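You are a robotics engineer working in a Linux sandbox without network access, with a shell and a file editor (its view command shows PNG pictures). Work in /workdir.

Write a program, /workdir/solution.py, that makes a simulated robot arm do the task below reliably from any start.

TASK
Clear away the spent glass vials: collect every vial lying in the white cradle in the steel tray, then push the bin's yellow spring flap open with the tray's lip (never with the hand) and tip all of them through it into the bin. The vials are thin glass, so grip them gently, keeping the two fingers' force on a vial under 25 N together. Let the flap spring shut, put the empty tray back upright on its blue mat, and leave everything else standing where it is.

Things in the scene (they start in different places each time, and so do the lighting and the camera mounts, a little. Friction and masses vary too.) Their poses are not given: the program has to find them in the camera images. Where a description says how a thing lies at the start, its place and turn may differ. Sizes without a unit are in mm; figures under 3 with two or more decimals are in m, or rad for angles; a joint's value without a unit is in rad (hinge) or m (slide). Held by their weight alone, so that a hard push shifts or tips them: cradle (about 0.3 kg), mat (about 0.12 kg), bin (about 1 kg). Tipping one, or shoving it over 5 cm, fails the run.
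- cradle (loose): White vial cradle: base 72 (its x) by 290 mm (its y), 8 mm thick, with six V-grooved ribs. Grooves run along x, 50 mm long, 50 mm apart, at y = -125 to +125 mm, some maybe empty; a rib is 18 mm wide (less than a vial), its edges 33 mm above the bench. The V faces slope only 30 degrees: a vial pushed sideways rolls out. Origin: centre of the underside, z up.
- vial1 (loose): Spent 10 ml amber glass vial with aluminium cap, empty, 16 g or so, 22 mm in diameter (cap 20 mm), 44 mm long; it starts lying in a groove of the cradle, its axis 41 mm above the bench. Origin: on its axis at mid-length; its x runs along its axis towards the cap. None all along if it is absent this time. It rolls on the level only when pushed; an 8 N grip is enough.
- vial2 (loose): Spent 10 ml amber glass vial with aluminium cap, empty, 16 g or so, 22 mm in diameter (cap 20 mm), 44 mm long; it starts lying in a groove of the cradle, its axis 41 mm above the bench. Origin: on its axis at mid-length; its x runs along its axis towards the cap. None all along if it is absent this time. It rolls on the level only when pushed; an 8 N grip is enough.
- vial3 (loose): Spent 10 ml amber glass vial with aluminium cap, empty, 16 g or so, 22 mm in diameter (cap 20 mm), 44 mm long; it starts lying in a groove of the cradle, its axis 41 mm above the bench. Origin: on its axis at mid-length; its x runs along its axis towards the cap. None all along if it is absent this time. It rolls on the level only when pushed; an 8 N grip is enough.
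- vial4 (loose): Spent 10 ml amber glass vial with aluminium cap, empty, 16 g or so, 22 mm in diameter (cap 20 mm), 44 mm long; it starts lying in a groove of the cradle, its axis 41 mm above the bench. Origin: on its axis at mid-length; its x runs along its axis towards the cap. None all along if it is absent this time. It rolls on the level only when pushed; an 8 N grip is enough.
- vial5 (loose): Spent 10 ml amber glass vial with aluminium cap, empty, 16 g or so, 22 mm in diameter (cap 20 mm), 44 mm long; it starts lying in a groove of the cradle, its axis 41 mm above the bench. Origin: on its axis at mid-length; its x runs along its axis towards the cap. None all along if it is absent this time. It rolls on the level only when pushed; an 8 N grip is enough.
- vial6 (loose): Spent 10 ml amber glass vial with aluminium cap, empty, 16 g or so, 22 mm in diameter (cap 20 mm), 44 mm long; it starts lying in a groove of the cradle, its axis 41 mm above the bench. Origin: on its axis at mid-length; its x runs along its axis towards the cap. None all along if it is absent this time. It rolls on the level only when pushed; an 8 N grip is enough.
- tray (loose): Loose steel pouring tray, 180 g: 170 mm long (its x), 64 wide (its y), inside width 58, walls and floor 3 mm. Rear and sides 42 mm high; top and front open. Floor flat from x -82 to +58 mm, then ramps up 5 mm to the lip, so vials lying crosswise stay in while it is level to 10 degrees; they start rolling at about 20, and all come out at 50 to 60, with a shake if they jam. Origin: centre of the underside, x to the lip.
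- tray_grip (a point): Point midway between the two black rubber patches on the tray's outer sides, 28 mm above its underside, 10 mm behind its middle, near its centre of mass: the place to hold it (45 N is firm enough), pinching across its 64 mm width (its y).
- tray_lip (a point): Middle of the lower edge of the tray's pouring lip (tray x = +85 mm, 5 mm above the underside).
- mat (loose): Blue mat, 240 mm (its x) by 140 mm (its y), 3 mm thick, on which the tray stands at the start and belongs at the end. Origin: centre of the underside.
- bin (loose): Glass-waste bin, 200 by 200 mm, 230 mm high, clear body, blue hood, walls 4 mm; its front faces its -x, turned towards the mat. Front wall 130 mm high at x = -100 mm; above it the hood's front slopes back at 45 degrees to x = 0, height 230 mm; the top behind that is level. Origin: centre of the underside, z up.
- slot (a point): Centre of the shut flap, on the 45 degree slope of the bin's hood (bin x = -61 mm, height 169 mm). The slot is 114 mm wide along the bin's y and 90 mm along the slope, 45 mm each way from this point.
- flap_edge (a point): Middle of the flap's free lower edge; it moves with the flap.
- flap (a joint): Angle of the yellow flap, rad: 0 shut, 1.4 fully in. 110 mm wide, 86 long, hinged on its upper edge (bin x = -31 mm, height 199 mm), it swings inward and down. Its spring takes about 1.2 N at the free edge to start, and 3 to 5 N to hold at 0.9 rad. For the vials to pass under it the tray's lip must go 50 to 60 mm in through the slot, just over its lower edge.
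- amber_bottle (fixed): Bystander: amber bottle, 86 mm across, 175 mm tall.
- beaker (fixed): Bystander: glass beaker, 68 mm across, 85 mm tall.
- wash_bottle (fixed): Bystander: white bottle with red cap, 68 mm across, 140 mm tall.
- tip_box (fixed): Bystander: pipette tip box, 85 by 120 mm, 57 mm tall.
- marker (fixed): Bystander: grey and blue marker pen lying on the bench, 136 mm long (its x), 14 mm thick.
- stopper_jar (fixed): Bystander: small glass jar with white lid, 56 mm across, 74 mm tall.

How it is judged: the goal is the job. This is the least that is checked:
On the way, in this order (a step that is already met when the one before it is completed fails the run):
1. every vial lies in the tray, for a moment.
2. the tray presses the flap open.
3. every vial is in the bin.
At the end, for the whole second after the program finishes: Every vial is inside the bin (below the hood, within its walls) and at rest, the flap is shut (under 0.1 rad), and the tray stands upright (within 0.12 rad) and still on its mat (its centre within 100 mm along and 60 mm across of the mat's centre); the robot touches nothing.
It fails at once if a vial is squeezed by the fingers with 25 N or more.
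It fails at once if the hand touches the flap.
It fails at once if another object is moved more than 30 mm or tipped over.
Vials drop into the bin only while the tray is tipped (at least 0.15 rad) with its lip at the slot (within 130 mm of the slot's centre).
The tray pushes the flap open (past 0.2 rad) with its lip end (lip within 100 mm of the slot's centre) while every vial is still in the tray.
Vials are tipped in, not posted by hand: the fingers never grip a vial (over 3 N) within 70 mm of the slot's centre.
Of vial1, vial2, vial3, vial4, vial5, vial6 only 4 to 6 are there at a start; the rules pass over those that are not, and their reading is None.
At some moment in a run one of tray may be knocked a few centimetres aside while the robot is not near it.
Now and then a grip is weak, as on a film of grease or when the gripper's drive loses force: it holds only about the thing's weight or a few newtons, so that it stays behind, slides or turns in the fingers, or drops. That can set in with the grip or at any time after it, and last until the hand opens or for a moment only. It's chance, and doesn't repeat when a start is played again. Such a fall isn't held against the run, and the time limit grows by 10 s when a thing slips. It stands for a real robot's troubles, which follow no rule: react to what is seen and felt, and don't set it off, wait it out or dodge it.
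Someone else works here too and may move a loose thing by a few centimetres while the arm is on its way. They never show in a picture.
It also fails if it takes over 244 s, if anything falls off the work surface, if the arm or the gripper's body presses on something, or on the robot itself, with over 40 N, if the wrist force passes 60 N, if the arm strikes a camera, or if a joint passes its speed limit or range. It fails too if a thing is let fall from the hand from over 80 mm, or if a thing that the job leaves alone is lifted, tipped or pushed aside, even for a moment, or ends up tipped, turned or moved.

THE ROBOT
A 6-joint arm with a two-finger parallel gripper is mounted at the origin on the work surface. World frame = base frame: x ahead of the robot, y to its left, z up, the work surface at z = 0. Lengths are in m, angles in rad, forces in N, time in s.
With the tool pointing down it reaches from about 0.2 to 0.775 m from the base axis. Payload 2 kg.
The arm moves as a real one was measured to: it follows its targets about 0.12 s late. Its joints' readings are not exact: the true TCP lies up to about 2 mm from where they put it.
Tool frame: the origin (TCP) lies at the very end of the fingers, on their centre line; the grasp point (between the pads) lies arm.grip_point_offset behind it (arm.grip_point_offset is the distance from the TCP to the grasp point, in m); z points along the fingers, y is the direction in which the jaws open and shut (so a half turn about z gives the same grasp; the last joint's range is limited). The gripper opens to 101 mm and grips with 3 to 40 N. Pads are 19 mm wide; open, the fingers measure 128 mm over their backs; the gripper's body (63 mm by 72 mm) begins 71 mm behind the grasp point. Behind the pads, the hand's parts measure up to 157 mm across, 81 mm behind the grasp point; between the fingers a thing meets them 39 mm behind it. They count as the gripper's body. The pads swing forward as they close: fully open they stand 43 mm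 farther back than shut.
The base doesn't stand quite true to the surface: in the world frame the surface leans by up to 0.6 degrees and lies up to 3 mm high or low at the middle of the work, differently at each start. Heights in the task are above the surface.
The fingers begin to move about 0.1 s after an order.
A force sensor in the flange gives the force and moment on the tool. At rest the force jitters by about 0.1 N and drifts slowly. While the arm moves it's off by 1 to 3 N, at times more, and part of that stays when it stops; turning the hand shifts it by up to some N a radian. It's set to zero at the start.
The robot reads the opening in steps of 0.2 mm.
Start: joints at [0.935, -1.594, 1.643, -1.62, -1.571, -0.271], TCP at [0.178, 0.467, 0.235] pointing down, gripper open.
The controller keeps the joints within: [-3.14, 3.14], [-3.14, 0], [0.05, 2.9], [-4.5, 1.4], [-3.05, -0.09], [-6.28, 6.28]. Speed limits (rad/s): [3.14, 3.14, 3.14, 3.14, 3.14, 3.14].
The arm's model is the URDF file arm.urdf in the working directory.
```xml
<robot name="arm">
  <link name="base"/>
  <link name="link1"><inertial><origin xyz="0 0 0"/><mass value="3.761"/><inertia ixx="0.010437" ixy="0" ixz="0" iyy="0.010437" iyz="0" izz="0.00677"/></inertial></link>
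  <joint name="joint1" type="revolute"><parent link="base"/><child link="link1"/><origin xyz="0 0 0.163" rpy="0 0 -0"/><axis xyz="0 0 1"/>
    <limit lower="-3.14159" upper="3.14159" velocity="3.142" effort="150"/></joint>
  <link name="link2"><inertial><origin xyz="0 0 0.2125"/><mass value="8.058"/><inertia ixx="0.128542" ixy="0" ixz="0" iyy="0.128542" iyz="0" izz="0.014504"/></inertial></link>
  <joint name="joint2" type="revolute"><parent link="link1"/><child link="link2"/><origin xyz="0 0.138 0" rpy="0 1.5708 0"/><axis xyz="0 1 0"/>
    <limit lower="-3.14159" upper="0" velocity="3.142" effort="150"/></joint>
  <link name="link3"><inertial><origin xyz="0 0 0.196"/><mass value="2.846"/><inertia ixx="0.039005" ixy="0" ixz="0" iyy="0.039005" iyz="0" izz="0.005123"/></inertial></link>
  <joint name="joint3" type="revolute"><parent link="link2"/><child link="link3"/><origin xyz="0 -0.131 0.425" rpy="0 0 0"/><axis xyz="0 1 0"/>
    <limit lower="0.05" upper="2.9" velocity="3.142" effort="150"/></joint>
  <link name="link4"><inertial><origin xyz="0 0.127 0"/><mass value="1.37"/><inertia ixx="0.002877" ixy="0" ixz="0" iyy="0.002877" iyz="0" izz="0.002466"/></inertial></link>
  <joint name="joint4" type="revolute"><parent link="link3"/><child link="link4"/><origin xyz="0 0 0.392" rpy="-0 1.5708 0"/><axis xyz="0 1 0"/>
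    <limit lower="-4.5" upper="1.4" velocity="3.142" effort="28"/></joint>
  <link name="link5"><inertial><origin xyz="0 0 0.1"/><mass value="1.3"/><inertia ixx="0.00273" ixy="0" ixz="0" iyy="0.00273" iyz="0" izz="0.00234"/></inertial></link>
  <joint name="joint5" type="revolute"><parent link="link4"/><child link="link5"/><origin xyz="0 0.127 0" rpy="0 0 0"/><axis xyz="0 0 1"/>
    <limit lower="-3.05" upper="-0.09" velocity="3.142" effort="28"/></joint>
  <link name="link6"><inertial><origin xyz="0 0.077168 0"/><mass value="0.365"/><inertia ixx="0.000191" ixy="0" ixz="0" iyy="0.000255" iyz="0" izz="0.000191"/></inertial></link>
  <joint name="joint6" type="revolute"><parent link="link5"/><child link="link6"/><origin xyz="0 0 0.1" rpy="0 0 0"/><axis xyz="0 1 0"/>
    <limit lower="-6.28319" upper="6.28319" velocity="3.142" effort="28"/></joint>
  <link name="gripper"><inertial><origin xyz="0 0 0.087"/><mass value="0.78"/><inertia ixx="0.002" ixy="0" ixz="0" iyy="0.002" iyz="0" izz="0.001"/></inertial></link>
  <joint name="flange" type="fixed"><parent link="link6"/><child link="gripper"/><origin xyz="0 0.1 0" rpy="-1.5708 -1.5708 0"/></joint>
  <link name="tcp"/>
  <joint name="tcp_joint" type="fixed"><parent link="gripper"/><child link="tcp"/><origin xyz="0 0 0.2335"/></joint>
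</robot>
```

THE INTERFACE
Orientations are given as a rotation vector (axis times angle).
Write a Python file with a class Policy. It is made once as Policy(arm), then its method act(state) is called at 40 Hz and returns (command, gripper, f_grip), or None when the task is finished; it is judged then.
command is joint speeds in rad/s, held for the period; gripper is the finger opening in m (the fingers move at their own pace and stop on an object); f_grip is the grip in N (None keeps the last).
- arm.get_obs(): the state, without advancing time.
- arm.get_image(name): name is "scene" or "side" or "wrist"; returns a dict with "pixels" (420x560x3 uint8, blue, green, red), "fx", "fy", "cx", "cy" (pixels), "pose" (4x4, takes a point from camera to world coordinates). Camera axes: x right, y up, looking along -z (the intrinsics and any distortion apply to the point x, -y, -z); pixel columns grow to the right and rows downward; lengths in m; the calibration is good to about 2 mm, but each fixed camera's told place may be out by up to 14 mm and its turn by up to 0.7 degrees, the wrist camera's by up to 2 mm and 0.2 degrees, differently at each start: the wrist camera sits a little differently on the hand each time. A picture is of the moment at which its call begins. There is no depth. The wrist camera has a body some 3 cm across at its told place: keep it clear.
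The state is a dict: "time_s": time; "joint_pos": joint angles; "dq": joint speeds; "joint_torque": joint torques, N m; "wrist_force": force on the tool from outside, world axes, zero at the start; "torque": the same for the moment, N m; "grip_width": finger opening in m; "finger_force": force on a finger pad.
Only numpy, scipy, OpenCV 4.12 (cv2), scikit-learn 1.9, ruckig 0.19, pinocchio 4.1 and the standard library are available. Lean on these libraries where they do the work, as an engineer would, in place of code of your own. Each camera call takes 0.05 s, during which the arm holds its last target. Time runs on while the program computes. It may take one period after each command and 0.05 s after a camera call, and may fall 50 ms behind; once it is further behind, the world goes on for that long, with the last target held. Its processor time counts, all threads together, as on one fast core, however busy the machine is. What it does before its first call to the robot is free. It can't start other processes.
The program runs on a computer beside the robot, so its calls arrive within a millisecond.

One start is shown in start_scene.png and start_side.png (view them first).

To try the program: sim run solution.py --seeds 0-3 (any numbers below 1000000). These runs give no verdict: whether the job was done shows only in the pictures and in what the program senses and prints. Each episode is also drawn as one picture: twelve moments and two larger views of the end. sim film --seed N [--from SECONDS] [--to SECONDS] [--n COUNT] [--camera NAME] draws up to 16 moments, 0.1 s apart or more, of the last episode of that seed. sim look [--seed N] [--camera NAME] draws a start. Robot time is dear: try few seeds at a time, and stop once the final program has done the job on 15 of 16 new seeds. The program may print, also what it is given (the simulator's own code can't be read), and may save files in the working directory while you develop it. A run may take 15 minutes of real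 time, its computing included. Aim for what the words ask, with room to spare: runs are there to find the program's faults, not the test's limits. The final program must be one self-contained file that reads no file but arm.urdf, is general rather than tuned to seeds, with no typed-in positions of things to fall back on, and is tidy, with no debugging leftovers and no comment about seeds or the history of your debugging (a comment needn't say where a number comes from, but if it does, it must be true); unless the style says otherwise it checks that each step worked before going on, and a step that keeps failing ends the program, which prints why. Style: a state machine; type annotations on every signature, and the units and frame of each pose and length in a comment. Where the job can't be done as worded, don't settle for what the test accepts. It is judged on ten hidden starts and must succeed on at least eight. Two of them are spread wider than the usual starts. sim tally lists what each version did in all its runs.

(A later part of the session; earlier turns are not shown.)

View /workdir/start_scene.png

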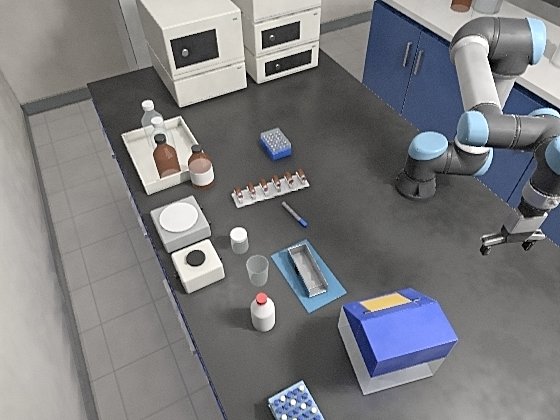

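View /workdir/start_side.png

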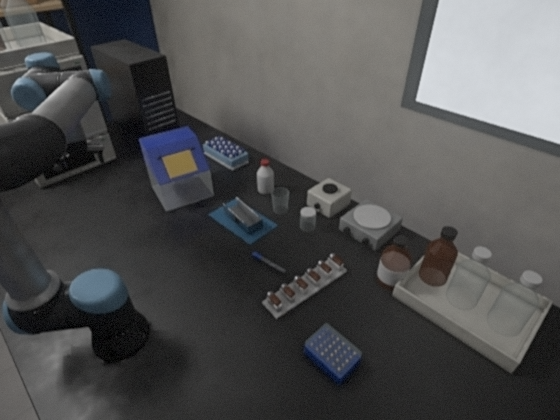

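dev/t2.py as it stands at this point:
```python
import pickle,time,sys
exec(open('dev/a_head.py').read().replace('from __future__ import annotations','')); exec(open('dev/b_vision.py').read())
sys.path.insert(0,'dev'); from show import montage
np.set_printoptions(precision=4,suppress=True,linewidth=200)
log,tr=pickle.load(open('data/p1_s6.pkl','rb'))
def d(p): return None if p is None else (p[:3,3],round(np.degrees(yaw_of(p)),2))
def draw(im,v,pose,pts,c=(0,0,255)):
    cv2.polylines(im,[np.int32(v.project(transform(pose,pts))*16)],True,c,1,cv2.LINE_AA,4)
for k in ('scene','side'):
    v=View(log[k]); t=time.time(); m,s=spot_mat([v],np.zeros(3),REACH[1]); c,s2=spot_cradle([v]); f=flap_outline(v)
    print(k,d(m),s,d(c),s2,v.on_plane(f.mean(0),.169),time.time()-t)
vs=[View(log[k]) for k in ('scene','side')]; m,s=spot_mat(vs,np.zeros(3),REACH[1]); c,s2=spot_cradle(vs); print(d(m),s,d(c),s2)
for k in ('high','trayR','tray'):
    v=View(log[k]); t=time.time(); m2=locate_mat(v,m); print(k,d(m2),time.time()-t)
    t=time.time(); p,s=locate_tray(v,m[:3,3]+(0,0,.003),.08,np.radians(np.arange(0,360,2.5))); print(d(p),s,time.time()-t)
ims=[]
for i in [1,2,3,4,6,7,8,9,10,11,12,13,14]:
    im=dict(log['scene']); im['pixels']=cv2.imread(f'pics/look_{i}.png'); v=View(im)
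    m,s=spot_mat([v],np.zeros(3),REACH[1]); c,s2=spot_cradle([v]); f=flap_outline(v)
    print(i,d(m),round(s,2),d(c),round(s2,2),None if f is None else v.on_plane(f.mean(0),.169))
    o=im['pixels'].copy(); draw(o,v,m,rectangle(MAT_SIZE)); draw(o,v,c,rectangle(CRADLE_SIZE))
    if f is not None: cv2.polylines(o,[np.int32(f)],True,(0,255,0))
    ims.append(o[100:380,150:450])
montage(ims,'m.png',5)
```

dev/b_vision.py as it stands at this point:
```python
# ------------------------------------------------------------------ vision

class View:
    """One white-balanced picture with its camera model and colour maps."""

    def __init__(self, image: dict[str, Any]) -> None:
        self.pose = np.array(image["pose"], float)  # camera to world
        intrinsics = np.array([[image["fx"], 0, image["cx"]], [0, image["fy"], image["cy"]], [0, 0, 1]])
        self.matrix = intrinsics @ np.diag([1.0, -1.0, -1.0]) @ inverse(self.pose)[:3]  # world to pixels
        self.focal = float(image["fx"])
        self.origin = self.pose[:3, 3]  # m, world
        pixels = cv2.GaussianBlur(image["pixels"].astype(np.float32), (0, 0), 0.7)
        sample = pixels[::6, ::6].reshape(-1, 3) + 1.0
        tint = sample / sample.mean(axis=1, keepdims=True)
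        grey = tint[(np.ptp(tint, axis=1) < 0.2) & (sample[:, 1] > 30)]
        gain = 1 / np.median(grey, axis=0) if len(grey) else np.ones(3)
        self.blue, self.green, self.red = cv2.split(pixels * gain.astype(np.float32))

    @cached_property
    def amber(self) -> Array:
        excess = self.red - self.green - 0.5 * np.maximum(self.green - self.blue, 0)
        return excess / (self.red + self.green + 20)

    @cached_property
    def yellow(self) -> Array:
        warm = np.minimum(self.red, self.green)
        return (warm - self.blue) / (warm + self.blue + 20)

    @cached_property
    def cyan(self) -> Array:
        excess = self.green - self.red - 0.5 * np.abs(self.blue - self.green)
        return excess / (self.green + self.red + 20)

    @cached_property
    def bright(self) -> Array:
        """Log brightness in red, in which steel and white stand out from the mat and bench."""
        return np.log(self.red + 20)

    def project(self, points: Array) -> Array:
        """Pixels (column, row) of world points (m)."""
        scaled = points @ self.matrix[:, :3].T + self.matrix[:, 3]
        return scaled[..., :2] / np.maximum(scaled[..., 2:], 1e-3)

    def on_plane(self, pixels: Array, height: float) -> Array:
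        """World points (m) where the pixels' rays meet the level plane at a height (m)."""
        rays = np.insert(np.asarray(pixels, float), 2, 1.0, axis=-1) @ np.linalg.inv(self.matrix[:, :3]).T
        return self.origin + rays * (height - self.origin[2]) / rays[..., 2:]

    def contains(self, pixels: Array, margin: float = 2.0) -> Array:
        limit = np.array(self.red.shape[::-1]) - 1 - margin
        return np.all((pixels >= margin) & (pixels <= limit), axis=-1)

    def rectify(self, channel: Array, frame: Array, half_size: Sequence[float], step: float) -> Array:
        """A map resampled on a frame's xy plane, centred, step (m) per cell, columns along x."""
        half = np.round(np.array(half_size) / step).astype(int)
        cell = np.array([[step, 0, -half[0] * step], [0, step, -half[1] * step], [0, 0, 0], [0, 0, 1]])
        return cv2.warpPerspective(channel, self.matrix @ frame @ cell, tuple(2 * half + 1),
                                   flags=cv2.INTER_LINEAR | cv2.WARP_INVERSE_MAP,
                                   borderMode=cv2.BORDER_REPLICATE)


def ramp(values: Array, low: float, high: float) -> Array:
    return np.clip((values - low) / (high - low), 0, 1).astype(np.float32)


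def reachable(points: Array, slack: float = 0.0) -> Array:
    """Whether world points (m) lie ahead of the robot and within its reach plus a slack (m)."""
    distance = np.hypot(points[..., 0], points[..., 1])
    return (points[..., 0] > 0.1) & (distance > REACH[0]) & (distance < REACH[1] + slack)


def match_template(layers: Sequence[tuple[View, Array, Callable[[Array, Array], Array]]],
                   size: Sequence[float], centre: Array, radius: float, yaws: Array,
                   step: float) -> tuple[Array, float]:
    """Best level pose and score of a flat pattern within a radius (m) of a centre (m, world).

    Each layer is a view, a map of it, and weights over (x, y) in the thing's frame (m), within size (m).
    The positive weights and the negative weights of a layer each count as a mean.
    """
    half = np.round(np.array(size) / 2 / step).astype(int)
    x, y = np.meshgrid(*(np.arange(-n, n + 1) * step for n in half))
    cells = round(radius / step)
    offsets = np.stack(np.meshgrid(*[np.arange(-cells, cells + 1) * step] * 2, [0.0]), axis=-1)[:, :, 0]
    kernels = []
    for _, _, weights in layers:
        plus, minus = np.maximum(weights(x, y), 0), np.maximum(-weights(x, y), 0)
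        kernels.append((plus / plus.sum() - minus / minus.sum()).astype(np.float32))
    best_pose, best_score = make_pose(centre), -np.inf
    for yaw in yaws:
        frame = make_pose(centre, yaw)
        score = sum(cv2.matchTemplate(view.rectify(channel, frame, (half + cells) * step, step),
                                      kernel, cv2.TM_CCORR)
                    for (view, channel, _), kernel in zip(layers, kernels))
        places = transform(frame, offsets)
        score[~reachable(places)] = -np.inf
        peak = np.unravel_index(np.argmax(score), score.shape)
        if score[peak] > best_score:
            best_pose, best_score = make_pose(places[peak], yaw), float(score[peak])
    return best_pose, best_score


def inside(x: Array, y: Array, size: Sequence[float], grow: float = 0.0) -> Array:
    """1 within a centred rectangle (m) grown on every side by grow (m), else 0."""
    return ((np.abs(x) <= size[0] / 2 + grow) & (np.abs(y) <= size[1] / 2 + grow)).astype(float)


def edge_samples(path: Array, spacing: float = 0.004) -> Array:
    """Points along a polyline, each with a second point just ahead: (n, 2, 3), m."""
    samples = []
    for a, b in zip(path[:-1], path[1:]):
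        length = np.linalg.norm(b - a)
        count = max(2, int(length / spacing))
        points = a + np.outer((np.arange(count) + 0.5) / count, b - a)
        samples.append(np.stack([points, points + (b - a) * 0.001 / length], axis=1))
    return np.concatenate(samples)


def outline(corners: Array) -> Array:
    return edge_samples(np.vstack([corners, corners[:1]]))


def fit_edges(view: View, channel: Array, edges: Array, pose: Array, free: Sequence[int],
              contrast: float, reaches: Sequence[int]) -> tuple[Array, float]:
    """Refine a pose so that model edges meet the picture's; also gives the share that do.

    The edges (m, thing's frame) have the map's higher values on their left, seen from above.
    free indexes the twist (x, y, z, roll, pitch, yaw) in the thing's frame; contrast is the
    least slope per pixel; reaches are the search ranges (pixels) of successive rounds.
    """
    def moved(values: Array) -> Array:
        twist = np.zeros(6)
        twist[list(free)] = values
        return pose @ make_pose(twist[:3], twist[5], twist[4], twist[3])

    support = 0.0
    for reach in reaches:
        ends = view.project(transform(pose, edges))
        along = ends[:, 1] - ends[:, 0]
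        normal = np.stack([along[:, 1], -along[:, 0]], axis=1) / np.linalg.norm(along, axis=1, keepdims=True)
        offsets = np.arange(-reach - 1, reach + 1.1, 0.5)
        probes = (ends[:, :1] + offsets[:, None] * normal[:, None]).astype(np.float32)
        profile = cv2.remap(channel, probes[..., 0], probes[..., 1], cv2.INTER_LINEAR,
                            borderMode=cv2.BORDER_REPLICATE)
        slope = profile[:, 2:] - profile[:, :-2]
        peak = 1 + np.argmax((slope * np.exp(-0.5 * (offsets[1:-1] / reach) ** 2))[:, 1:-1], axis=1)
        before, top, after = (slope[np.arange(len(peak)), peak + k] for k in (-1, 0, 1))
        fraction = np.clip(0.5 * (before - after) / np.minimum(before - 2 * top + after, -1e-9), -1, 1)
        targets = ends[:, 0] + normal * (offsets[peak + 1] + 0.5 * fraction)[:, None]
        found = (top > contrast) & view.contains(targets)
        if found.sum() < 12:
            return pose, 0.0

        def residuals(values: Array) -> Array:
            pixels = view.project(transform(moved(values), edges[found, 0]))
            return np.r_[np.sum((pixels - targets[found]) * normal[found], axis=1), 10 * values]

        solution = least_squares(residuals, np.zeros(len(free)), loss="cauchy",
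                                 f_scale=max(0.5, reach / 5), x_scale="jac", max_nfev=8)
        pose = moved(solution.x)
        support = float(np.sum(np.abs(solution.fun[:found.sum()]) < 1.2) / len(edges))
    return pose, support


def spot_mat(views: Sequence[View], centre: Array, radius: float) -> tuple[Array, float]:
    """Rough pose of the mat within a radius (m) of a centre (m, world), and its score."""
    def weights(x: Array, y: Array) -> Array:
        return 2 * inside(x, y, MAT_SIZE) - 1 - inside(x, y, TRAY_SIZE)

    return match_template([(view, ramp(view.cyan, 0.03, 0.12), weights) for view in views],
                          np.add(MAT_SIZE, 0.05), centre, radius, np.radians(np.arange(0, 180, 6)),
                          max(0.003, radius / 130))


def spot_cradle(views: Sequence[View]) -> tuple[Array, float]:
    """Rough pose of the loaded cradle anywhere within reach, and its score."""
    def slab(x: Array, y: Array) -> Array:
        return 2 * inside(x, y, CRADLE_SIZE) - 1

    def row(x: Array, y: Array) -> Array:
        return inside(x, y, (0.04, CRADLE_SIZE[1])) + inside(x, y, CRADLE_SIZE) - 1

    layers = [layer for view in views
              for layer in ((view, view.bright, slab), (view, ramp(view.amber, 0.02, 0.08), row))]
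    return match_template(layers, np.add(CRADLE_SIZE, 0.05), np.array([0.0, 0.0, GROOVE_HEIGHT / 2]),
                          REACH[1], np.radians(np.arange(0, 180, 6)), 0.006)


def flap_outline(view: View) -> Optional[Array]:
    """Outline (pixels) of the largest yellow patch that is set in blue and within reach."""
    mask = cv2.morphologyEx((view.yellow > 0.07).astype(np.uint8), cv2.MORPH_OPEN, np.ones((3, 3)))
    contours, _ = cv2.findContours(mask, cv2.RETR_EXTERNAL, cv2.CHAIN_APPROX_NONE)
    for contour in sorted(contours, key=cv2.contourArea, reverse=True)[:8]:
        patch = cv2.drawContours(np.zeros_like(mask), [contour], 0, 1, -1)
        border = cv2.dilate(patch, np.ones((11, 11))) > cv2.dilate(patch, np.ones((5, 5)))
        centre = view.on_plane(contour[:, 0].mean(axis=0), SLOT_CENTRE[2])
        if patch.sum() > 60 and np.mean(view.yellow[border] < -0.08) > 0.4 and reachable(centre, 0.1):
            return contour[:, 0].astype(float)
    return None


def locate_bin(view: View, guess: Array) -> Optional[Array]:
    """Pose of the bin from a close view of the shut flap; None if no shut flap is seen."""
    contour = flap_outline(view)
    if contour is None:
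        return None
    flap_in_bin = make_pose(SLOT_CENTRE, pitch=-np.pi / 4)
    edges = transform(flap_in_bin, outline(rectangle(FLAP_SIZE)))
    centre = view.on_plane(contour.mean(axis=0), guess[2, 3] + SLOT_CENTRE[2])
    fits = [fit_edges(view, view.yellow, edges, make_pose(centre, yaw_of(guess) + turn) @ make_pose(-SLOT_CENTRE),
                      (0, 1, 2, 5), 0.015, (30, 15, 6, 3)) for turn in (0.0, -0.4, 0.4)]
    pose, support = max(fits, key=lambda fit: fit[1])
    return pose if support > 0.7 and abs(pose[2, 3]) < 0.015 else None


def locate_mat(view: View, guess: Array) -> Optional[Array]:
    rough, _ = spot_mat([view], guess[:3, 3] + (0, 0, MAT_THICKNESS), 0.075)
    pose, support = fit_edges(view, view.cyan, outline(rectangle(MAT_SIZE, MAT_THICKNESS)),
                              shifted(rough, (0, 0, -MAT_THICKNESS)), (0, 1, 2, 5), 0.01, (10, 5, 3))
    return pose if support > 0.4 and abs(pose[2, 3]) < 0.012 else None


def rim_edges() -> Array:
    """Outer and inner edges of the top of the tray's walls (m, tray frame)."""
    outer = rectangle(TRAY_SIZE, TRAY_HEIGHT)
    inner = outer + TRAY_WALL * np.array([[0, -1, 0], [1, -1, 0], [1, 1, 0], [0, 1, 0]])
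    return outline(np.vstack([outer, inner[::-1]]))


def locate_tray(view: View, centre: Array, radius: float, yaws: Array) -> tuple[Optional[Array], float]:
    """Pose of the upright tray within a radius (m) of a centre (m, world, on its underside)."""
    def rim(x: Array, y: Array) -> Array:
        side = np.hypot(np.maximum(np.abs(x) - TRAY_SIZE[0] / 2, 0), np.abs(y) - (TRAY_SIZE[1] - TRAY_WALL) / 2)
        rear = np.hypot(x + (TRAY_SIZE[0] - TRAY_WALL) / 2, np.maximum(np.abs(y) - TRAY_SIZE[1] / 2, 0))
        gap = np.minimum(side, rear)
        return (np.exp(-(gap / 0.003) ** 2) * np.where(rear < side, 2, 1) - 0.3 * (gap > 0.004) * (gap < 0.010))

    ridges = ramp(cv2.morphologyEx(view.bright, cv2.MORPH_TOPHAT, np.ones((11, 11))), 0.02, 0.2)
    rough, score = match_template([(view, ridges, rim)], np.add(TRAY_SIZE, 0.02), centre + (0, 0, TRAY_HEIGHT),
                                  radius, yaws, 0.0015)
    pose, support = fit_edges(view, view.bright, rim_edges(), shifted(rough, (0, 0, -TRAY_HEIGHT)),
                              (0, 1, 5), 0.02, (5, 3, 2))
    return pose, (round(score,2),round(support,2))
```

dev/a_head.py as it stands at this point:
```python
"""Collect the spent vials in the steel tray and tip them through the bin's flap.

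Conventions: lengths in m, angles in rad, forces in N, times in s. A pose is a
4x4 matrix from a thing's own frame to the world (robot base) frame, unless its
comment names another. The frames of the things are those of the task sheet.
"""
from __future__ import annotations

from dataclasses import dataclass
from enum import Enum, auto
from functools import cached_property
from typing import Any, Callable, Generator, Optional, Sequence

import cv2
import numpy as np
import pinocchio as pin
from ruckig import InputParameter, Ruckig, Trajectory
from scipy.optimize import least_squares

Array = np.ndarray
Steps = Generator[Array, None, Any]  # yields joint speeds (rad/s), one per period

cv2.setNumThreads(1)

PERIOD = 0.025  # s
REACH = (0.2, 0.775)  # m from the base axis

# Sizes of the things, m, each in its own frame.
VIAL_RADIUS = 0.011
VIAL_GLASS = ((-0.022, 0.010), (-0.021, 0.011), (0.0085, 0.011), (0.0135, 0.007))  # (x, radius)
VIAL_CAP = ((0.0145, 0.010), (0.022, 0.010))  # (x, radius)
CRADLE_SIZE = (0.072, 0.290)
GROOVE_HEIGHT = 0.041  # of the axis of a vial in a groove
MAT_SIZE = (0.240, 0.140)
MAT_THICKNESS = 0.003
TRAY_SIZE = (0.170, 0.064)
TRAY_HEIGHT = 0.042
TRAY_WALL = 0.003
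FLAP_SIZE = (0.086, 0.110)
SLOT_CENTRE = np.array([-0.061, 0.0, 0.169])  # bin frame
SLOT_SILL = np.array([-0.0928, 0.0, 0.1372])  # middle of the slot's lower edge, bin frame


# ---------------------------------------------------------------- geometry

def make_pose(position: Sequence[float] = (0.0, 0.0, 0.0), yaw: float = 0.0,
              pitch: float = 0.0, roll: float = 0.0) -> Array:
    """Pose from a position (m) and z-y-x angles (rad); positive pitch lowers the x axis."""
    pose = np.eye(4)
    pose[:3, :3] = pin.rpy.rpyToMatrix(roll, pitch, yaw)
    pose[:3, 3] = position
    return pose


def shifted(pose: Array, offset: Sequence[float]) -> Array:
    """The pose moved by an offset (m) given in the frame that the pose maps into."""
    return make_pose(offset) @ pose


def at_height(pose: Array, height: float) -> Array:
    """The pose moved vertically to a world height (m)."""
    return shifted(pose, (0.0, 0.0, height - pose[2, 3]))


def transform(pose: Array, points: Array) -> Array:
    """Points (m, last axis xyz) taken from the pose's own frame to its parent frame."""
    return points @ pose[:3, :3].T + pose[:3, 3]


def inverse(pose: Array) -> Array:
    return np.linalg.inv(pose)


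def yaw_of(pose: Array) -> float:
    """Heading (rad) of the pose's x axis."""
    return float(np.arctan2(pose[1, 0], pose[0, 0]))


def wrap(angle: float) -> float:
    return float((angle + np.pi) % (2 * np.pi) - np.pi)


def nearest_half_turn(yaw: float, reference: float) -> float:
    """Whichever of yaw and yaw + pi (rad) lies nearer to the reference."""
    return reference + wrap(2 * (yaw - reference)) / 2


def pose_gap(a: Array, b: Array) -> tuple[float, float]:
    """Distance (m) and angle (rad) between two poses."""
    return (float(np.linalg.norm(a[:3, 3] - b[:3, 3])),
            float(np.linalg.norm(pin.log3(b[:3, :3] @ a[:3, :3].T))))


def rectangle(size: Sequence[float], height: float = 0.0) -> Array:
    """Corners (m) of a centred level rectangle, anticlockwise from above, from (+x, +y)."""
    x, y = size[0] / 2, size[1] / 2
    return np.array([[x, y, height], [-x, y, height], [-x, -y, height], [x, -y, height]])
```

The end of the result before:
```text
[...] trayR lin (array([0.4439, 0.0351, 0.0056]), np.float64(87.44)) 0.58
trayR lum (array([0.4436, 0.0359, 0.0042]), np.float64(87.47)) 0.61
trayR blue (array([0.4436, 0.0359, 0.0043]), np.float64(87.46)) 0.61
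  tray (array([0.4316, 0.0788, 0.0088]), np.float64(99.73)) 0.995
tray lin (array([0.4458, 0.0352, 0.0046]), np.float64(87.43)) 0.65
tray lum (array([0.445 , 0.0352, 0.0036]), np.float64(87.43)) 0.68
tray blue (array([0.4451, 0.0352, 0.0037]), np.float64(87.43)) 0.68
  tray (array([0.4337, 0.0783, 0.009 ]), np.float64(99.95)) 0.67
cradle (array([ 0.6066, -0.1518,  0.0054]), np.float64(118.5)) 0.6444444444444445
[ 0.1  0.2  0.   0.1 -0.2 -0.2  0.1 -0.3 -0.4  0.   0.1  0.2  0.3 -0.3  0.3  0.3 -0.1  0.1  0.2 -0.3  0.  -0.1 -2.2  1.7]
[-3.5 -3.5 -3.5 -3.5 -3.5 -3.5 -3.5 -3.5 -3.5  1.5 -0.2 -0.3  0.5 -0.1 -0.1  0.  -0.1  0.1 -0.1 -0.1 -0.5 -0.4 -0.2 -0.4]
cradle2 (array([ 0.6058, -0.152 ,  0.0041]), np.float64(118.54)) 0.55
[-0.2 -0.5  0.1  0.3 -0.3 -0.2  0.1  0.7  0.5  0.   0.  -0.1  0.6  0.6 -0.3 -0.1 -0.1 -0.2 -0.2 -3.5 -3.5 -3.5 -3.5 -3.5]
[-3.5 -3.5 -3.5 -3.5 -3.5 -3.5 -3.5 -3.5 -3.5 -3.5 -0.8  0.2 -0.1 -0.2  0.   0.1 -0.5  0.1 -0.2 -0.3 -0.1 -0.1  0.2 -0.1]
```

```bash
cd /workdir; python3 - <<'E'
s=open('dev/b_vision.py').read()
a=s.index('def spot_mat')
s=s[:a]
s=s.replace('''
    @cached_property
    def bright(self) -> Array:
        """Log brightness in red, in which steel and white stand out from the mat and bench."""
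        return np.log(self.red + 20)
''','')
s+='''def spot_mat(views: Sequence[View], centre: Array, radius: float) -> tuple[Array, float]:
    """Rough pose of the mat within a radius (m) of a centre (m, world), and its score."""
    def weights(x: Array, y: Array) -> Array:
        return 2 * inside(x, y, MAT_SIZE) - 1 - inside(x, y, TRAY_SIZE)

    return match_template([(view, ramp(view.cyan, 0.01, 0.05), weights) for view in views],
                          np.add(MAT_SIZE, 0.05), centre, radius, np.radians(np.arange(0, 180, 6)),
                          max(0.004, radius / 90))


def locate_mat(view: View, guess: Array) -> Optional[Array]:
    """Pose of the mat near a guess; its apparent size gives the bench's height there."""
    edges = outline(rectangle(MAT_SIZE, MAT_THICKNESS))
    pose, _ = spot_mat([view], guess[:3, 3], 0.06)
    pose, _ = fit_edges(view, view.blue - view.red, edges, pose, (0, 1, 5), 2.0, (14, 7))
    pose, support = fit_edges(view, view.blue, edges, pose, (0, 1, 2, 5), 2.0, (5, 3, 2))
    log('mat', pose, support)
    return pose if support > 0.45 and abs(pose[2, 3]) < 0.012 else None


def flap_outline(view: View) -> Optional[Array]:
    """Outline (pixels) of the largest yellow patch that is set in blue and within reach."""
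    mask = cv2.morphologyEx((view.yellow > 0.07).astype(np.uint8), cv2.MORPH_OPEN, np.ones((3, 3)))
    contours, _ = cv2.findContours(mask, cv2.RETR_EXTERNAL, cv2.CHAIN_APPROX_NONE)
    for contour in sorted(contours, key=cv2.contourArea, reverse=True)[:8]:
        patch = cv2.drawContours(np.zeros_like(mask), [contour], 0, 1, -1)
        border = cv2.dilate(patch, np.ones((13, 13))) > cv2.dilate(patch, np.ones((7, 7)))
        centre = view.on_plane(contour[:, 0].mean(axis=0), SLOT_CENTRE[2])
        if patch.sum() > 60 and np.mean(view.yellow[border] < -0.06) > 0.4 and reachable(centre, 0.1):
            return contour[:, 0].astype(float)
    return None


def locate_bin(view: View, guess: Array) -> Optional[Array]:
    """Pose of the bin from a close view of the shut flap; None if no shut flap is seen."""
    contour = flap_outline(view)
    if contour is None:
        return None
    edges = transform(make_pose(SLOT_CENTRE, pitch=-np.pi / 4), outline(rectangle(FLAP_SIZE)))
    centre = view.on_plane(contour.mean(axis=0), guess[2, 3] + SLOT_CENTRE[2])
    fits = [fit_edges(view, view.red - view.blue, edges,
                      make_pose(centre, yaw_of(guess) + turn) @ make_pose(-SLOT_CENTRE),
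                      (0, 1, 2, 5), 3.0, (30, 15, 6)) for turn in (0.0, -0.5, 0.5)]
    pose, _ = max(fits, key=lambda fit: fit[1])
    pose, support = fit_edges(view, view.red, edges, pose, (0, 1, 2, 5), 5.0, (4, 2))
    log('bin', pose, support)
    return pose if support > 0.7 and abs(pose[2, 3]) < 0.015 else None


def rim_edges() -> Array:
    """Outer and inner edges of the top of the tray's walls (m, tray frame)."""
    outer = rectangle(TRAY_SIZE, TRAY_HEIGHT)
    inner = outer + TRAY_WALL * np.array([[0, -1, 0], [1, -1, 0], [1, 1, 0], [0, 1, 0]])
    return outline(np.vstack([outer, inner[::-1]]))


def locate_tray(view: View, centre: Array, radius: float, yaws: Array) -> Optional[Array]:
    """Pose of the upright tray within a radius (m) of a centre (m, world, on its underside)."""
    def rim(x: Array, y: Array) -> Array:
        length, width = TRAY_SIZE[0] / 2, TRAY_SIZE[1] / 2
        side = np.hypot(np.maximum(np.abs(x) - length, 0), np.abs(y) - width + TRAY_WALL / 2)
        rear = np.hypot(x + length - TRAY_WALL / 2, np.maximum(np.abs(y) - width, 0))
        gap = np.minimum(side, rear)
        return np.exp(-(gap / 0.003) ** 2) * np.where(rear < side, 2, 1) - 0.3 * (gap > 0.004) * (gap < 0.010)

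    ridges = cv2.morphologyEx(np.log(view.red + 20), cv2.MORPH_TOPHAT, np.ones((11, 11)))
    rough, score = match_template([(view, ramp(ridges, 0.02, 0.2), rim)], np.add(TRAY_SIZE, 0.02),
                              centre + (0, 0, TRAY_HEIGHT), radius, yaws, 0.0015)
    pose, support = fit_edges(view, view.red, rim_edges(), shifted(rough, (0, 0, -TRAY_HEIGHT)),
                              (0, 1, 5), 1.5, (5, 3, 2))
    log('tray', pose, support, score)
    return pose if support > 0.45 else None


@dataclass
class Blob:
    """An amber patch the size of a lying vial."""

    view: View
    pixel: Array  # centroid (column, row)
    place: Array  # m, world: where the centroid's ray meets the assumed height
    yaw: float  # rad, of the long axis, up to a half turn


def vial_blobs(view: View, height: float) -> list[Blob]:
    """Amber patches that have a vial's size if their axes lie at a height (m)."""
    mask = cv2.morphologyEx((view.amber > AMBER).astype(np.uint8), cv2.MORPH_OPEN, np.ones((3, 3)))
    blobs = []
    for contour in cv2.findContours(mask, cv2.RETR_EXTERNAL, cv2.CHAIN_APPROX_NONE)[0]:
        if cv2.contourArea(contour) < 80 or not view.contains(contour[:, 0]).all():
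            continue
        hull = cv2.convexHull(contour)
        flat = (1000 * view.on_plane(hull[:, 0], height)[:, :2]).astype(np.float32)  # mm
        width, length = sorted(cv2.minAreaRect(flat)[1])
        solid = cv2.contourArea(contour) > 0.7 * cv2.contourArea(hull)
        if solid and 16 < width < 31 and 28 < length < 52 and length > 1.2 * width:
            shape = cv2.moments(flat)
            place = np.array([shape["m10"] / shape["m00"] / 1000, shape["m01"] / shape["m00"] / 1000, height])
            yaw = 0.5 * np.arctan2(2 * shape["mu11"], shape["mu20"] - shape["mu02"])
            blobs.append(Blob(view, view.project(place), place, float(yaw)))
    return blobs


def triangulate(a: Blob, b: Blob) -> tuple[Array, float]:
    """The point (m, world) nearest to both blobs' rays, and the gap (m) between the rays."""
    rays = np.stack([a.place - a.view.origin, b.view.origin - b.place], axis=1)
    lengths = np.linalg.lstsq(rays, b.view.origin - a.view.origin, rcond=None)[0]
    on_a, on_b = a.view.origin + lengths[0] * rays[:, 0], b.view.origin - lengths[1] * rays[:, 1]
    return (on_a + on_b) / 2, float(np.linalg.norm(on_a - on_b))


def vial_pose(blob: Blob, height: float) -> Array:
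    """Pose of a lying vial whose axis is at a height (m); the glass's shoulder shows the cap's end."""
    step, half = 0.0005, (0.030, 0.016)  # m
    turns = np.linspace(0, 2 * np.pi, 24, endpoint=False)
    view = blob.view

    def silhouette(pose: Array, frame: Array, profile: Sequence[tuple[float, float]]) -> Array:
        rings = np.array([(x, r * np.cos(t), r * np.sin(t)) for x, r in profile for t in turns])
        flat = transform(inverse(frame), view.on_plane(view.project(transform(pose, rings)), height))
        corners = cv2.convexHull(np.round(16 * (flat[:, :2] + half) / step).astype(np.int32))
        return cv2.fillConvexPoly(np.zeros(seen.shape, np.uint8), corners, 1, shift=4).astype(np.float32)

    frame = make_pose(view.on_plane(blob.pixel, height), blob.yaw)
    seen = view.rectify(ramp(view.amber, 0.3 * AMBER, 1.7 * AMBER), frame, half, step)
    candidates = []
    for turn in (0.0, np.pi):
        pose = frame @ make_pose(yaw=turn) @ make_pose((0.0045, 0.0, 0.0))
        glass = silhouette(pose, frame, VIAL_GLASS)
        if transform(inverse(pose), view.origin)[0] > VIAL_CAP[0][0]:
            glass *= 1 - silhouette(pose, frame, VIAL_CAP)
        glass = cv2.GaussianBlur(glass, (0, 0), 2.0)
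        scores = cv2.matchTemplate(seen, glass[:, 8:-8], cv2.TM_CCOEFF_NORMED)[0]
        slide = (int(np.argmax(scores)) - 8) * step
        candidates.append((float(scores.max()), shifted(pose, frame[:3, 0] * slide)))
    log('vial', *[x for c in candidates for x in c])
    return max(candidates, key=lambda candidate: candidate[0])[1]


def tray_load(view: View, tray: Array) -> tuple[int, float]:
    """Number of vials in the tray, and the x (m, tray frame) up to which they fill it."""
    step, half = 0.001, (0.095, 0.024)  # m
    frame = tray @ make_pose((0.0, 0.0, TRAY_WALL + VIAL_RADIUS))
    mask = (view.rectify(view.amber, frame, half, step) > AMBER).astype(np.uint8)
    mask = cv2.morphologyEx(mask, cv2.MORPH_OPEN, np.ones((3, 3)))
    x = np.arange(mask.shape[1]) * step - half[0]
    filled = x[(mask.sum(axis=0) * step > 0.012) & (x > TRAY_REAR)]
    log('load', len(filled) * step / (2 * VIAL_RADIUS), mask.sum(), filled.max(initial=TRAY_REAR))
    return round(len(filled) * step / (2 * VIAL_RADIUS)), float(filled.max(initial=TRAY_REAR))


'''
open('dev/b_vision.py','w').write(s)
s=open('dev/a_head.py').read()
s=s.replace('''CRADLE_SIZE = (0.072, 0.290)
''','').replace('''FLAP_SIZE =''','''TRAY_REAR = -0.082  # x of the inside of the rear wall
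TRAY_FLOOR = ((0.058, 0.085), (0.003, 0.008))  # x and height of the ramp's foot and of its end
TRAY_GRIP = (-0.010, 0.0, 0.028)
TRAY_LIP = (0.085, 0.0, 0.0)  # under the lip, in the plane of the underside
FLAP_SIZE =''').replace('''bin frame


# ---''','''bin frame

# The hand.
FINGER_THICKNESS = 0.0135  # m
FINGER_LINK = 0.055  # m, radius on which the pads swing
FULL_OPENING = 0.101  # m
VIAL_FORCE = 8.0  # N
TRAY_FORCE = 40.0  # N
VIAL_BITE = 0.0075  # m by which the fingertips pass a gripped vial's axis
TRAY_LEAN = np.radians(27)  # the hand leans back from the lip, to clear the hood when pouring

AMBER = 0.04  # least value of the amber map on a vial's glass


# ---''')
open('dev/a_head.py','w').write(s)
E
cat > dev/c_robot.py <<'E'
# ------------------------------------------------------------------- robot

class StepFailed(Exception):
    """A step did not do what it should; the state machine decides how to go on."""


class Blocked(StepFailed):
    """The hand met an unexpected force and has stopped."""


def hand_pose(position: Sequence[float], yaw: float, lean: float = 0.0) -> Array:
    """TCP pose pointing down, its camera side heading at yaw, its body leaning that way (rad)."""
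    return make_pose(position, yaw, lean, np.pi)


def pad_retreat(opening: float) -> float:
    """How far (m) the fingertips stand behind the TCP at an opening (m)."""
    shut = 0.003  # m, sideways offset of the swinging link when the fingers are shut
    return float(np.sqrt(FINGER_LINK ** 2 - shut ** 2) - np.sqrt(FINGER_LINK ** 2 - (shut + opening / 2) ** 2))


class Robot:
    """Straight-line motion with a force guard, the gripper and the cameras."""

    MAX_JOINT_SPEED = 2.4  # rad/s
    JOINT_MARGIN = 0.03  # rad

    def __init__(self, arm: Any) -> None:
        self.model = pin.buildModelFromUrdf("arm.urdf")
        self.data = self.model.createData()
        self.tcp_frame = self.model.getFrameId("tcp")
        self.arm = arm
        self.state: dict[str, Any] = arm.get_obs()
        self.target = np.array(self.state["joint_pos"], float)  # rad, sum of all commands so far
        self.force = np.zeros(3)  # N, world, smoothed
        self.opening = FULL_OPENING  # m, ordered
        self.grip_force = VIAL_FORCE  # N, ordered
        self.camera = inverse(self.tcp) @ self.look().pose  # wrist camera in the TCP frame

    def update(self, state: dict[str, Any]) -> None:
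        self.state = state
        self.force += 0.5 * (np.asarray(state["wrist_force"]) - self.force)

    @property
    def tcp(self) -> Array:
        """Ordered TCP pose."""
        return self.forward(self.target)

    @property
    def width(self) -> float:
        """Measured finger opening (m)."""
        return float(self.state["grip_width"])

    def forward(self, joints: Array) -> Array:
        pin.framesForwardKinematics(self.model, self.data, joints)
        return self.data.oMf[self.tcp_frame].homogeneous.copy()

    def solve(self, pose: Array, joints: Array) -> Array:
        """Joint angles (rad) near the given ones that put the TCP at a pose."""
        for _ in range(20):
            now = self.forward(joints)
            error = np.r_[pose[:3, 3] - now[:3, 3], pin.log3(pose[:3, :3] @ now[:3, :3].T)]
            if np.abs(error).max() < 1e-5:
                if (np.all(joints > self.model.lowerPositionLimit + self.JOINT_MARGIN)
                        and np.all(joints < self.model.upperPositionLimit - self.JOINT_MARGIN)):
                    return joints
                break
            jacobian = pin.computeFrameJacobian(self.model, self.data, joints, self.tcp_frame,
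                                                pin.LOCAL_WORLD_ALIGNED)
            joints = joints + np.linalg.solve(jacobian.T @ jacobian + 1e-6 * np.eye(6), jacobian.T @ error)
        raise StepFailed(f"the hand cannot reach {np.round(pose[:3, 3], 3)}")

    def look(self, name: str = "wrist") -> View:
        return View(self.arm.get_image(name))

    def viewpoint(self, target: Array, distance: float, yaw: float, lean: float, elevation: float) -> Array:
        """TCP pose that shows a world point (m) at a distance (m), elevation (rad) above the picture's centre."""
        hand = hand_pose((0.0, 0.0, 0.0), yaw, lean)
        sight = distance * np.array([0.0, np.sin(elevation), -np.cos(elevation)])
        return shifted(hand, target - transform(hand @ self.camera, sight))

    def wait(self, duration: float) -> Steps:
        for _ in range(round(duration / PERIOD)):
            yield np.zeros(6)

    def settle(self) -> Steps:
        """Wait until the arm has caught up with its target."""
        for _ in range(round(1.0 / PERIOD)):
            if np.abs(self.target - self.state["joint_pos"]).max() < 3e-4:
                break
            yield np.zeros(6)

    def step_to(self, joints: Array) -> Steps:
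        """Order the joints to angles (rad), in one period if the speed limit allows."""
        count = max(1, int(np.ceil(np.abs(joints - self.target).max() / (self.MAX_JOINT_SPEED * PERIOD))))
        step = (joints - self.target) / count
        for _ in range(count):
            self.target = self.target + step
            yield step / PERIOD

    def move(self, goal: Array, speed: float = 0.35, turn_rate: float = 1.6, guard: float = 20.0,
             held: Array = np.eye(4), watch: Optional[Callable[[], None]] = None) -> Steps:
        """Take the frame `held` (a pose in the TCP frame) straight to a world pose.

        speed is in m/s and turn_rate in rad/s. Raises Blocked if the wrist force changes by more
        than guard (N). watch is called every period and may raise StepFailed.
        """
        start = self.tcp @ held
        angles = pin.rpy.matrixToRpy(start[:3, :3])
        turn = np.array([wrap(a) for a in pin.rpy.matrixToRpy(goal[:3, :3]) - angles])
        if abs(turn[2]) > 1.0 and abs(self.target[5] - turn[2]) > 3.7:  # keep the last joint off its stops
            turn[2] -= np.sign(turn[2]) * 2 * np.pi
        travel = goal[:3, 3] - start[:3, 3]
        rate = 1 / max(np.linalg.norm(travel) / speed, np.linalg.norm(turn) / turn_rate, 0.05)
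        limits = InputParameter(1)
        limits.current_position, limits.target_position = [0.0], [1.0]
        limits.max_velocity, limits.max_acceleration, limits.max_jerk = [rate], [4 * rate], [40 * rate]
        timing = Trajectory(1)
        Ruckig(1).calculate(limits, timing)

        release, path = inverse(held), [self.target]
        for time in np.arange(PERIOD, timing.duration + PERIOD, PERIOD):
            share = timing.at_time(min(time, timing.duration))[0][0]
            pose = make_pose(start[:3, 3] + share * travel, *(angles + share * turn)[::-1])
            path.append(self.solve(pose @ release, path[-1]))

        baseline = self.force.copy()
        for joints in path[1:]:
            yield from self.step_to(joints)
            if np.linalg.norm(self.force - baseline) > guard:
                yield from self.step_to(np.array(self.state["joint_pos"], float))
                raise Blocked(f"blocked at {np.round(self.tcp[:3, 3], 3)}")
            if watch:
                watch()

    def rise(self, height: float, speed: float = 0.3) -> Steps:
        """Go straight up to a TCP height (m), unless already above it."""
        if self.tcp[2, 3] < height - 0.002:
            yield from self.move(at_height(self.tcp, height), speed, guard=35.0)

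    def grip(self, opening: float, force: float) -> Steps:
        """Order an opening (m) and force (N), and wait until the fingers have stopped."""
        self.opening, self.grip_force = opening, force
        yield from self.wait(0.15)
        for _ in range(20):
            before = self.width
            yield from self.wait(0.1)
            if abs(self.width - before) < 0.0003:
                break


E
cat > dev/d_policy.py <<'E'
# ------------------------------------------------------------------ policy

class State(Enum):
    SURVEY = auto()
    PICK_VIAL = auto()
    PLACE_VIAL = auto()
    LOCATE_BIN = auto()
    GRASP_TRAY = auto()
    OPEN_FLAP = auto()
    POUR = auto()
    RETURN_TRAY = auto()
    VERIFY = auto()
    DONE = auto()


SURVEY_BEARINGS = np.radians((30, 0, -30))  # about the base axis
CLEAR_HEIGHT = 0.30  # m, TCP height above the bin and all bystanders
CARRY_HEIGHT = 0.125  # m, TCP height between the cradle and the tray
SILL_GAP = 0.006  # m between the tray's underside and the slot's lower edge


def lip_at_slot(tilt_degrees: float, depth: float) -> Array:
    """Pose (bin frame) of the tipped tray's lip, depth (m) past the sill along the tray."""
    return make_pose(SLOT_SILL, pitch=np.radians(tilt_degrees)) @ make_pose((depth, 0.0, SILL_GAP))


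class Policy:
    def __init__(self, arm: Any) -> None:
        self.robot = Robot(arm)
        self.mat = self.tray = self.bin = None
        self.loose: list[Blob] = []
        self.total = 0
        self.in_tray = 0
        self.held = np.eye(4)
        self.steps = self.run()

    def act(self, state: dict[str, Any]) -> Optional[tuple[Array, float, float]]:
        self.robot.update(state)
        speeds = next(self.steps, None)
        return None if speeds is None else (speeds, self.robot.opening, self.robot.grip_force)

    def run(self) -> Steps:
        state = State.SURVEY
        while state is not State.DONE:
            log('==', state.name)
            try:
                state = yield from getattr(self, state.name.lower())()
            except StepFailed as failure:
                print(state.name, failure)
                return

    def observe(self, pose: Array) -> Steps:
        yield from self.robot.move(pose)
        yield from self.robot.settle()
        return self.robot.look()

    def survey(self) -> Steps:
        robot = self.robot
        fixed = [robot.look("side"), robot.look("scene")] if self.bin is None else []
        yield from robot.rise(CLEAR_HEIGHT)
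        views = []
        for bearing in SURVEY_BEARINGS:
            views.append((yield from self.observe(make_pose(yaw=bearing) @ hand_pose((0.44, 0, 0.42), 0.0, -0.38))))
        if self.mat is None:
            self.mat, score = spot_mat(views, np.array([0.45, 0, 0]), 0.5)
            log('spot', self.mat, score)
        if self.bin is None:
            for view in fixed + views:
                contour = flap_outline(view)
                if contour is not None:
                    slot = view.on_plane(contour.mean(axis=0), SLOT_CENTRE[2])
                    away = slot - self.mat[:3, 3]
                    self.bin = make_pose(slot, np.arctan2(away[1], away[0])) @ make_pose(-SLOT_CENTRE)
                    log('binrough', self.bin)
                    break
        self.loose = []
        for view in views:
            for blob in vial_blobs(view, GROOVE_HEIGHT):
                log('blob', blob.place, blob.yaw)
                if reachable(blob.place) and all(np.linalg.norm(blob.place - b.place) > 0.02 for b in self.loose):
                    self.loose.append(blob)
        self.total = len(self.loose)
        view = yield from self.observe(robot.viewpoint(self.mat[:3, 3], 0.40, nearest_half_turn(yaw_of(self.mat) + np.pi / 2, 0), 0.0, 0.2))
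        self.mat = locate_mat(view, self.mat)
        self.tray = locate_tray(view, self.mat[:3, 3] + (0, 0, MAT_THICKNESS), 0.07, np.radians(np.arange(0, 360, 3)))
        if self.tray is None: raise StepFailed('no tray')
        return State.PICK_VIAL

    def pick_vial(self) -> Steps:
        robot = self.robot
        blob = self.loose.pop()
        to_mat = self.mat[:3, 3] - blob.place
        yaw = nearest_half_turn(blob.yaw, np.arctan2(to_mat[1], to_mat[0]))
        robot.opening = 0.036
        side = make_pose(yaw=yaw)[:3, 1]
        side = side * -np.sign(side @ blob.place)
        first = yield from self.observe(hand_pose(blob.place + 0.06 * side + (0, 0, 0.15), yaw))
        far = min(vial_blobs(first, blob.place[2]), key=lambda b: np.linalg.norm(b.place - blob.place))
        yaw = nearest_half_turn(far.yaw, yaw)
        second = yield from self.observe(hand_pose(far.place + (0, 0, 0.065), yaw))
        near = min(vial_blobs(second, blob.place[2]), key=lambda b: np.linalg.norm(b.place - far.place))
        point, gap = triangulate(far, near)
        log('tri', point, gap)
        vial = vial_pose(near, point[2])
        grasp = hand_pose(vial[:3, 3] - 0.003 * vial[:3, 0] - (0, 0, VIAL_BITE + pad_retreat(0.022)), nearest_half_turn(yaw_of(vial), yaw))
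        yield from robot.move(shifted(grasp, (0, 0, 0.022)), 0.2)
        yield from robot.move(grasp, 0.04, guard=8.0)
        yield from robot.settle()
        robot.look()
        yield from robot.grip(0.0, VIAL_FORCE)
        log('grip', robot.width, robot.state['finger_force'])
        self.held = inverse(grasp) @ vial
        yield from robot.rise(CARRY_HEIGHT, 0.2)
        return State.PLACE_VIAL

    def place_vial(self) -> Steps:
        robot = self.robot
        yaw = nearest_half_turn(yaw_of(self.tray) + np.pi / 2, 0)
        view = yield from self.observe(at_height(hand_pose(self.tray[:3, 3], yaw) @ make_pose((-0.045, 0, 0)), CARRY_HEIGHT))
        self.tray = locate_tray(view, self.tray[:3, 3], 0.05, yaw_of(self.tray) + np.radians(np.arange(-30, 31, 3)))
        if self.tray is None: raise StepFailed('no tray')
        count, front = tray_load(view, self.tray)
        room = FINGER_THICKNESS + VIAL_RADIUS + 0.0035
        rest = TRAY_REAR + 2 * VIAL_RADIUS * max(count, 1) + room
        entry = max(rest, front + room + 0.002)
        yaw = nearest_half_turn(yaw_of(self.tray) + np.pi / 2, yaw)

        def at(x: float, lift: float) -> Array:
            height = np.interp(x, *TRAY_FLOOR) + VIAL_RADIUS + lift
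            return hand_pose(transform(self.tray, np.array([x, 0.0, height])), yaw) @ make_pose(-self.held[:3, 3])

        yield from robot.move(at(entry, 0.05), 0.25)
        yield from robot.move(at(entry, 0.003), 0.06, guard=8.0)
        yield from robot.move(at(rest, 0.002), 0.04, guard=8.0)
        yield from robot.settle()
        robot.look()
        yield from robot.grip(0.027, VIAL_FORCE)
        yield from robot.rise(CARRY_HEIGHT, 0.2)
        return State.PICK_VIAL if self.loose else State.LOCATE_BIN

    def locate_bin(self) -> Steps:
        robot = self.robot
        yield from robot.rise(0.2)
        robot.opening = 0.09
        view = yield from self.observe(robot.viewpoint(transform(self.bin, SLOT_CENTRE), 0.29, yaw_of(self.bin) + np.pi, 0.26, 0.2))
        self.bin = locate_bin(view, self.bin)
        if self.bin is None: raise StepFailed('no bin')
        robot.look('scene')
        return State.GRASP_TRAY

    def grasp_tray(self) -> Steps:
        robot = self.robot
        grip = hand_pose(TRAY_GRIP, np.pi, TRAY_LEAN) @ make_pose((0, 0, robot.arm.grip_point_offset + pad_retreat(TRAY_SIZE[1])))
        yield from robot.move(shifted(self.tray @ grip, (0, 0, 0.25)))
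        view = yield from self.observe(robot.viewpoint(self.tray[:3, 3], 0.33, yaw_of(self.tray) + np.pi, 0.0, 0.13))
        self.tray = locate_tray(view, self.tray[:3, 3], 0.05, yaw_of(self.tray) + np.radians(np.arange(-30, 31, 3)))
        if self.tray is None: raise StepFailed('no tray')
        tray_load(view, self.tray)
        yield from robot.move(shifted(self.tray @ grip, (0, 0, 0.06)), 0.25)
        yield from robot.move(self.tray @ grip, 0.06, guard=10.0)
        yield from robot.settle()
        yield from robot.grip(0.0, TRAY_FORCE)
        log('grip', robot.width, robot.state['finger_force'])
        self.held = inverse(grip)
        self.check_hold()
        yield from robot.move(shifted(self.tray, (0, 0, 0.015)), 0.08, held=self.held)
        yield from robot.settle()
        self.check_hold()
        return State.OPEN_FLAP

    def check_hold(self):
        robot = self.robot
        view = robot.look()
        hand = view.pose @ inverse(robot.camera)
        pose, support = fit_edges(view, view.red, rim_edges(), hand @ self.held, (0, 1, 2, 4, 5), 1.5, (8, 4, 2))
        slip = inverse(hand @ self.held) @ pose
        log('hold', slip[:3, 3], np.degrees(pin.rpy.matrixToRpy(slip[:3, :3])), support, robot.force, robot.width, robot.state['finger_force'])
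        tray_load(view, pose)

    def open_flap(self) -> Steps:
        robot = self.robot
        lip = self.held @ make_pose(TRAY_LIP)
        ready = self.bin @ lip_at_slot(0, -0.035)
        yield from robot.move(at_height(robot.tcp @ self.held, ready[2, 3]), 0.2, held=self.held)
        yield from robot.move(ready @ inverse(make_pose(TRAY_LIP)), 0.2, 1.2, held=self.held)
        yield from robot.settle()
        self.check_hold()
        robot.look('scene'); robot.look('side')
        yield from robot.move(self.bin @ lip_at_slot(3, 0.040), 0.06, guard=14.0, held=lip)
        yield from robot.settle()
        self.check_hold()
        return State.POUR

    def pour(self) -> Steps:
        robot = self.robot
        lip = self.held @ make_pose(TRAY_LIP)
        for tilt, depth in ((20, 0.029), (36, 0.029), (52, 0.034), (54, 0.055)):
            yield from robot.move(self.bin @ lip_at_slot(tilt, depth), 0.04, 0.5, guard=14.0, held=lip)
            yield from robot.settle()
            self.check_hold()
        yield from robot.wait(1.0)
        self.check_hold()
        for tilt, depth in ((50, 0.02), (25, 0.012), (0, -0.035)):
            yield from robot.move(self.bin @ lip_at_slot(tilt, depth), 0.06, 0.7, guard=14.0, held=lip)
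            yield from robot.settle()
            self.check_hold()
        return State.RETURN_TRAY

    def return_tray(self) -> Steps:
        robot = self.robot
        home = make_pose(self.mat[:3, 3] + (0, 0, MAT_THICKNESS), nearest_half_turn(yaw_of(self.mat), yaw_of(robot.tcp @ self.held)))
        yield from robot.move(at_height(home, (robot.tcp @ self.held)[2, 3]), 0.25, held=self.held)
        yield from robot.move(shifted(home, (0, 0, 0.01)), 0.2, held=self.held)
        yield from robot.move(shifted(home, (0, 0, 0.001)), 0.02, held=self.held)
        yield from robot.settle()
        self.check_hold()
        yield from robot.grip(0.09, TRAY_FORCE)
        yield from robot.rise(0.2)
        return State.DONE
E
cat > dev/z_log.py <<'E'


# ---- development logging
import pickle as _pk
np.set_printoptions(precision=4, suppress=True, linewidth=200)
_L = {'img': [], 'tr': [], 't': 0.0, 'log': []}
def log(*a):
    def f(x):
        if isinstance(x, np.ndarray) and x.shape == (4, 4): return f"{x[:3,3]}@{np.degrees(yaw_of(x)):.1f}"
        if isinstance(x, (float, np.floating)): return f"{x:.4f}"
        return str(x)
    s = f"{_L['t']:.1f} #{len(_L['img'])-1} " + ' '.join(map(f, a))
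    _L['log'].append(s)
    if a[0] in ('==!',): print(s)
_look = Robot.look
def _lk(self, name='wrist'):
    im = self.arm.get_image(name); _L['img'].append(dict(im, name=name, t=_L['t'])); return View(im)
Robot.look = _lk
_act = Policy.act
def _a(self, st):
    _L['t'] = st['time_s']; _L['tr'].append(dict(st, tcp=self.robot.tcp, op=self.robot.opening))
    try: r = _act(self, st)
    except Exception:
        import traceback; traceback.print_exc(); r = None
    if r is None:
        k = f"{int(abs(_L['img'][1]['pose'][0,3])*1e7)%10000:04d}"
        _pk.dump(_L, open(f'/workdir/data/r_{k}.pkl', 'wb')); open(f'/workdir/data/r_{k}.txt', 'w').write('\n'.join(_L['log'])+'\n'); print('saved', k)
    return r
Policy.act = _a
E
cat > dev/build.sh <<'E'
cd /workdir; cat dev/a_head.py dev/b_vision.py dev/c_robot.py dev/d_policy.py dev/z_log.py > dev/dbg.py
E
sh dev/build.sh; sim run dev/dbg.py --seeds 0; cat $(ls -t data/*.txt | head -1)
```

```text
seed 0: ran (17.5 s, 0.2 s of it while the program computed)
  peaks (forces smoothed over 0.04 s; joint_speed as a share of its limit): {'wrist_N': 9.83, 'joint_speed': 0.66}
  printed:
    PLACE_VIAL blocked at [0.575 0.087 0.015]
    saved 4390
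seed 0 drawn, picture: /workdir/pics/film_5_0.png
1 run
0.1 #0 == SURVEY
4.8 #5 spot [0.5722 0.1222 0.    ]@90.0 1.8901
4.8 #5 binrough [0.4121 0.422  0.    ]@118.1
4.8 #5 blob [ 0.4042 -0.1633  0.041 ] 1.3996
4.8 #5 blob [ 0.4527 -0.1768  0.041 ] 1.3768
4.8 #5 blob [ 0.404  -0.1584  0.041 ] 1.3409
4.8 #5 blob [ 0.4523 -0.1733  0.041 ] 1.3731
4.8 #5 blob [ 0.5035 -0.1762  0.041 ] 1.3685
4.8 #5 blob [ 0.5529 -0.1859  0.041 ] 1.3485
4.8 #5 blob [ 0.6021 -0.1973  0.041 ] 1.3573
4.8 #5 blob [ 0.6532 -0.2059  0.041 ] 1.4409
4.8 #5 blob [ 0.4048 -0.1562  0.041 ] 1.3433
4.8 #5 blob [ 0.4535 -0.169   0.041 ] 1.3797
4.8 #5 blob [ 0.5038 -0.1737  0.041 ] 1.3832
4.8 #5 blob [ 0.5535 -0.1832  0.041 ] 1.4177
4.8 #5 blob [ 0.6027 -0.1945  0.041 ] 1.4216
4.8 #5 blob [ 0.6537 -0.2032  0.041 ] 1.4529
6.8 #6 mat [0.5688 0.1255 0.004 ]@89.5 1.0000
6.8 #6 tray [0.5686 0.1192 0.007 ]@104.5 1.0000 0.7049
6.8 #6 == PICK_VIAL
9.5 #8 tri [ 0.6516 -0.2045  0.0473] 0.0011
9.5 #8 vial 0.9007 [ 0.6532 -0.1987  0.0473]@77.6 0.8933 [ 0.6507 -0.21    0.0473]@-102.4
11.6 #9 grip 0.0212 9.3885
12.4 #9 == PLACE_VIAL
14.0 #10 tray [0.569  0.1188 0.007 ]@104.5 1.0000 0.6512
14.0 #10 load 0.0000 0 -0.0820
```

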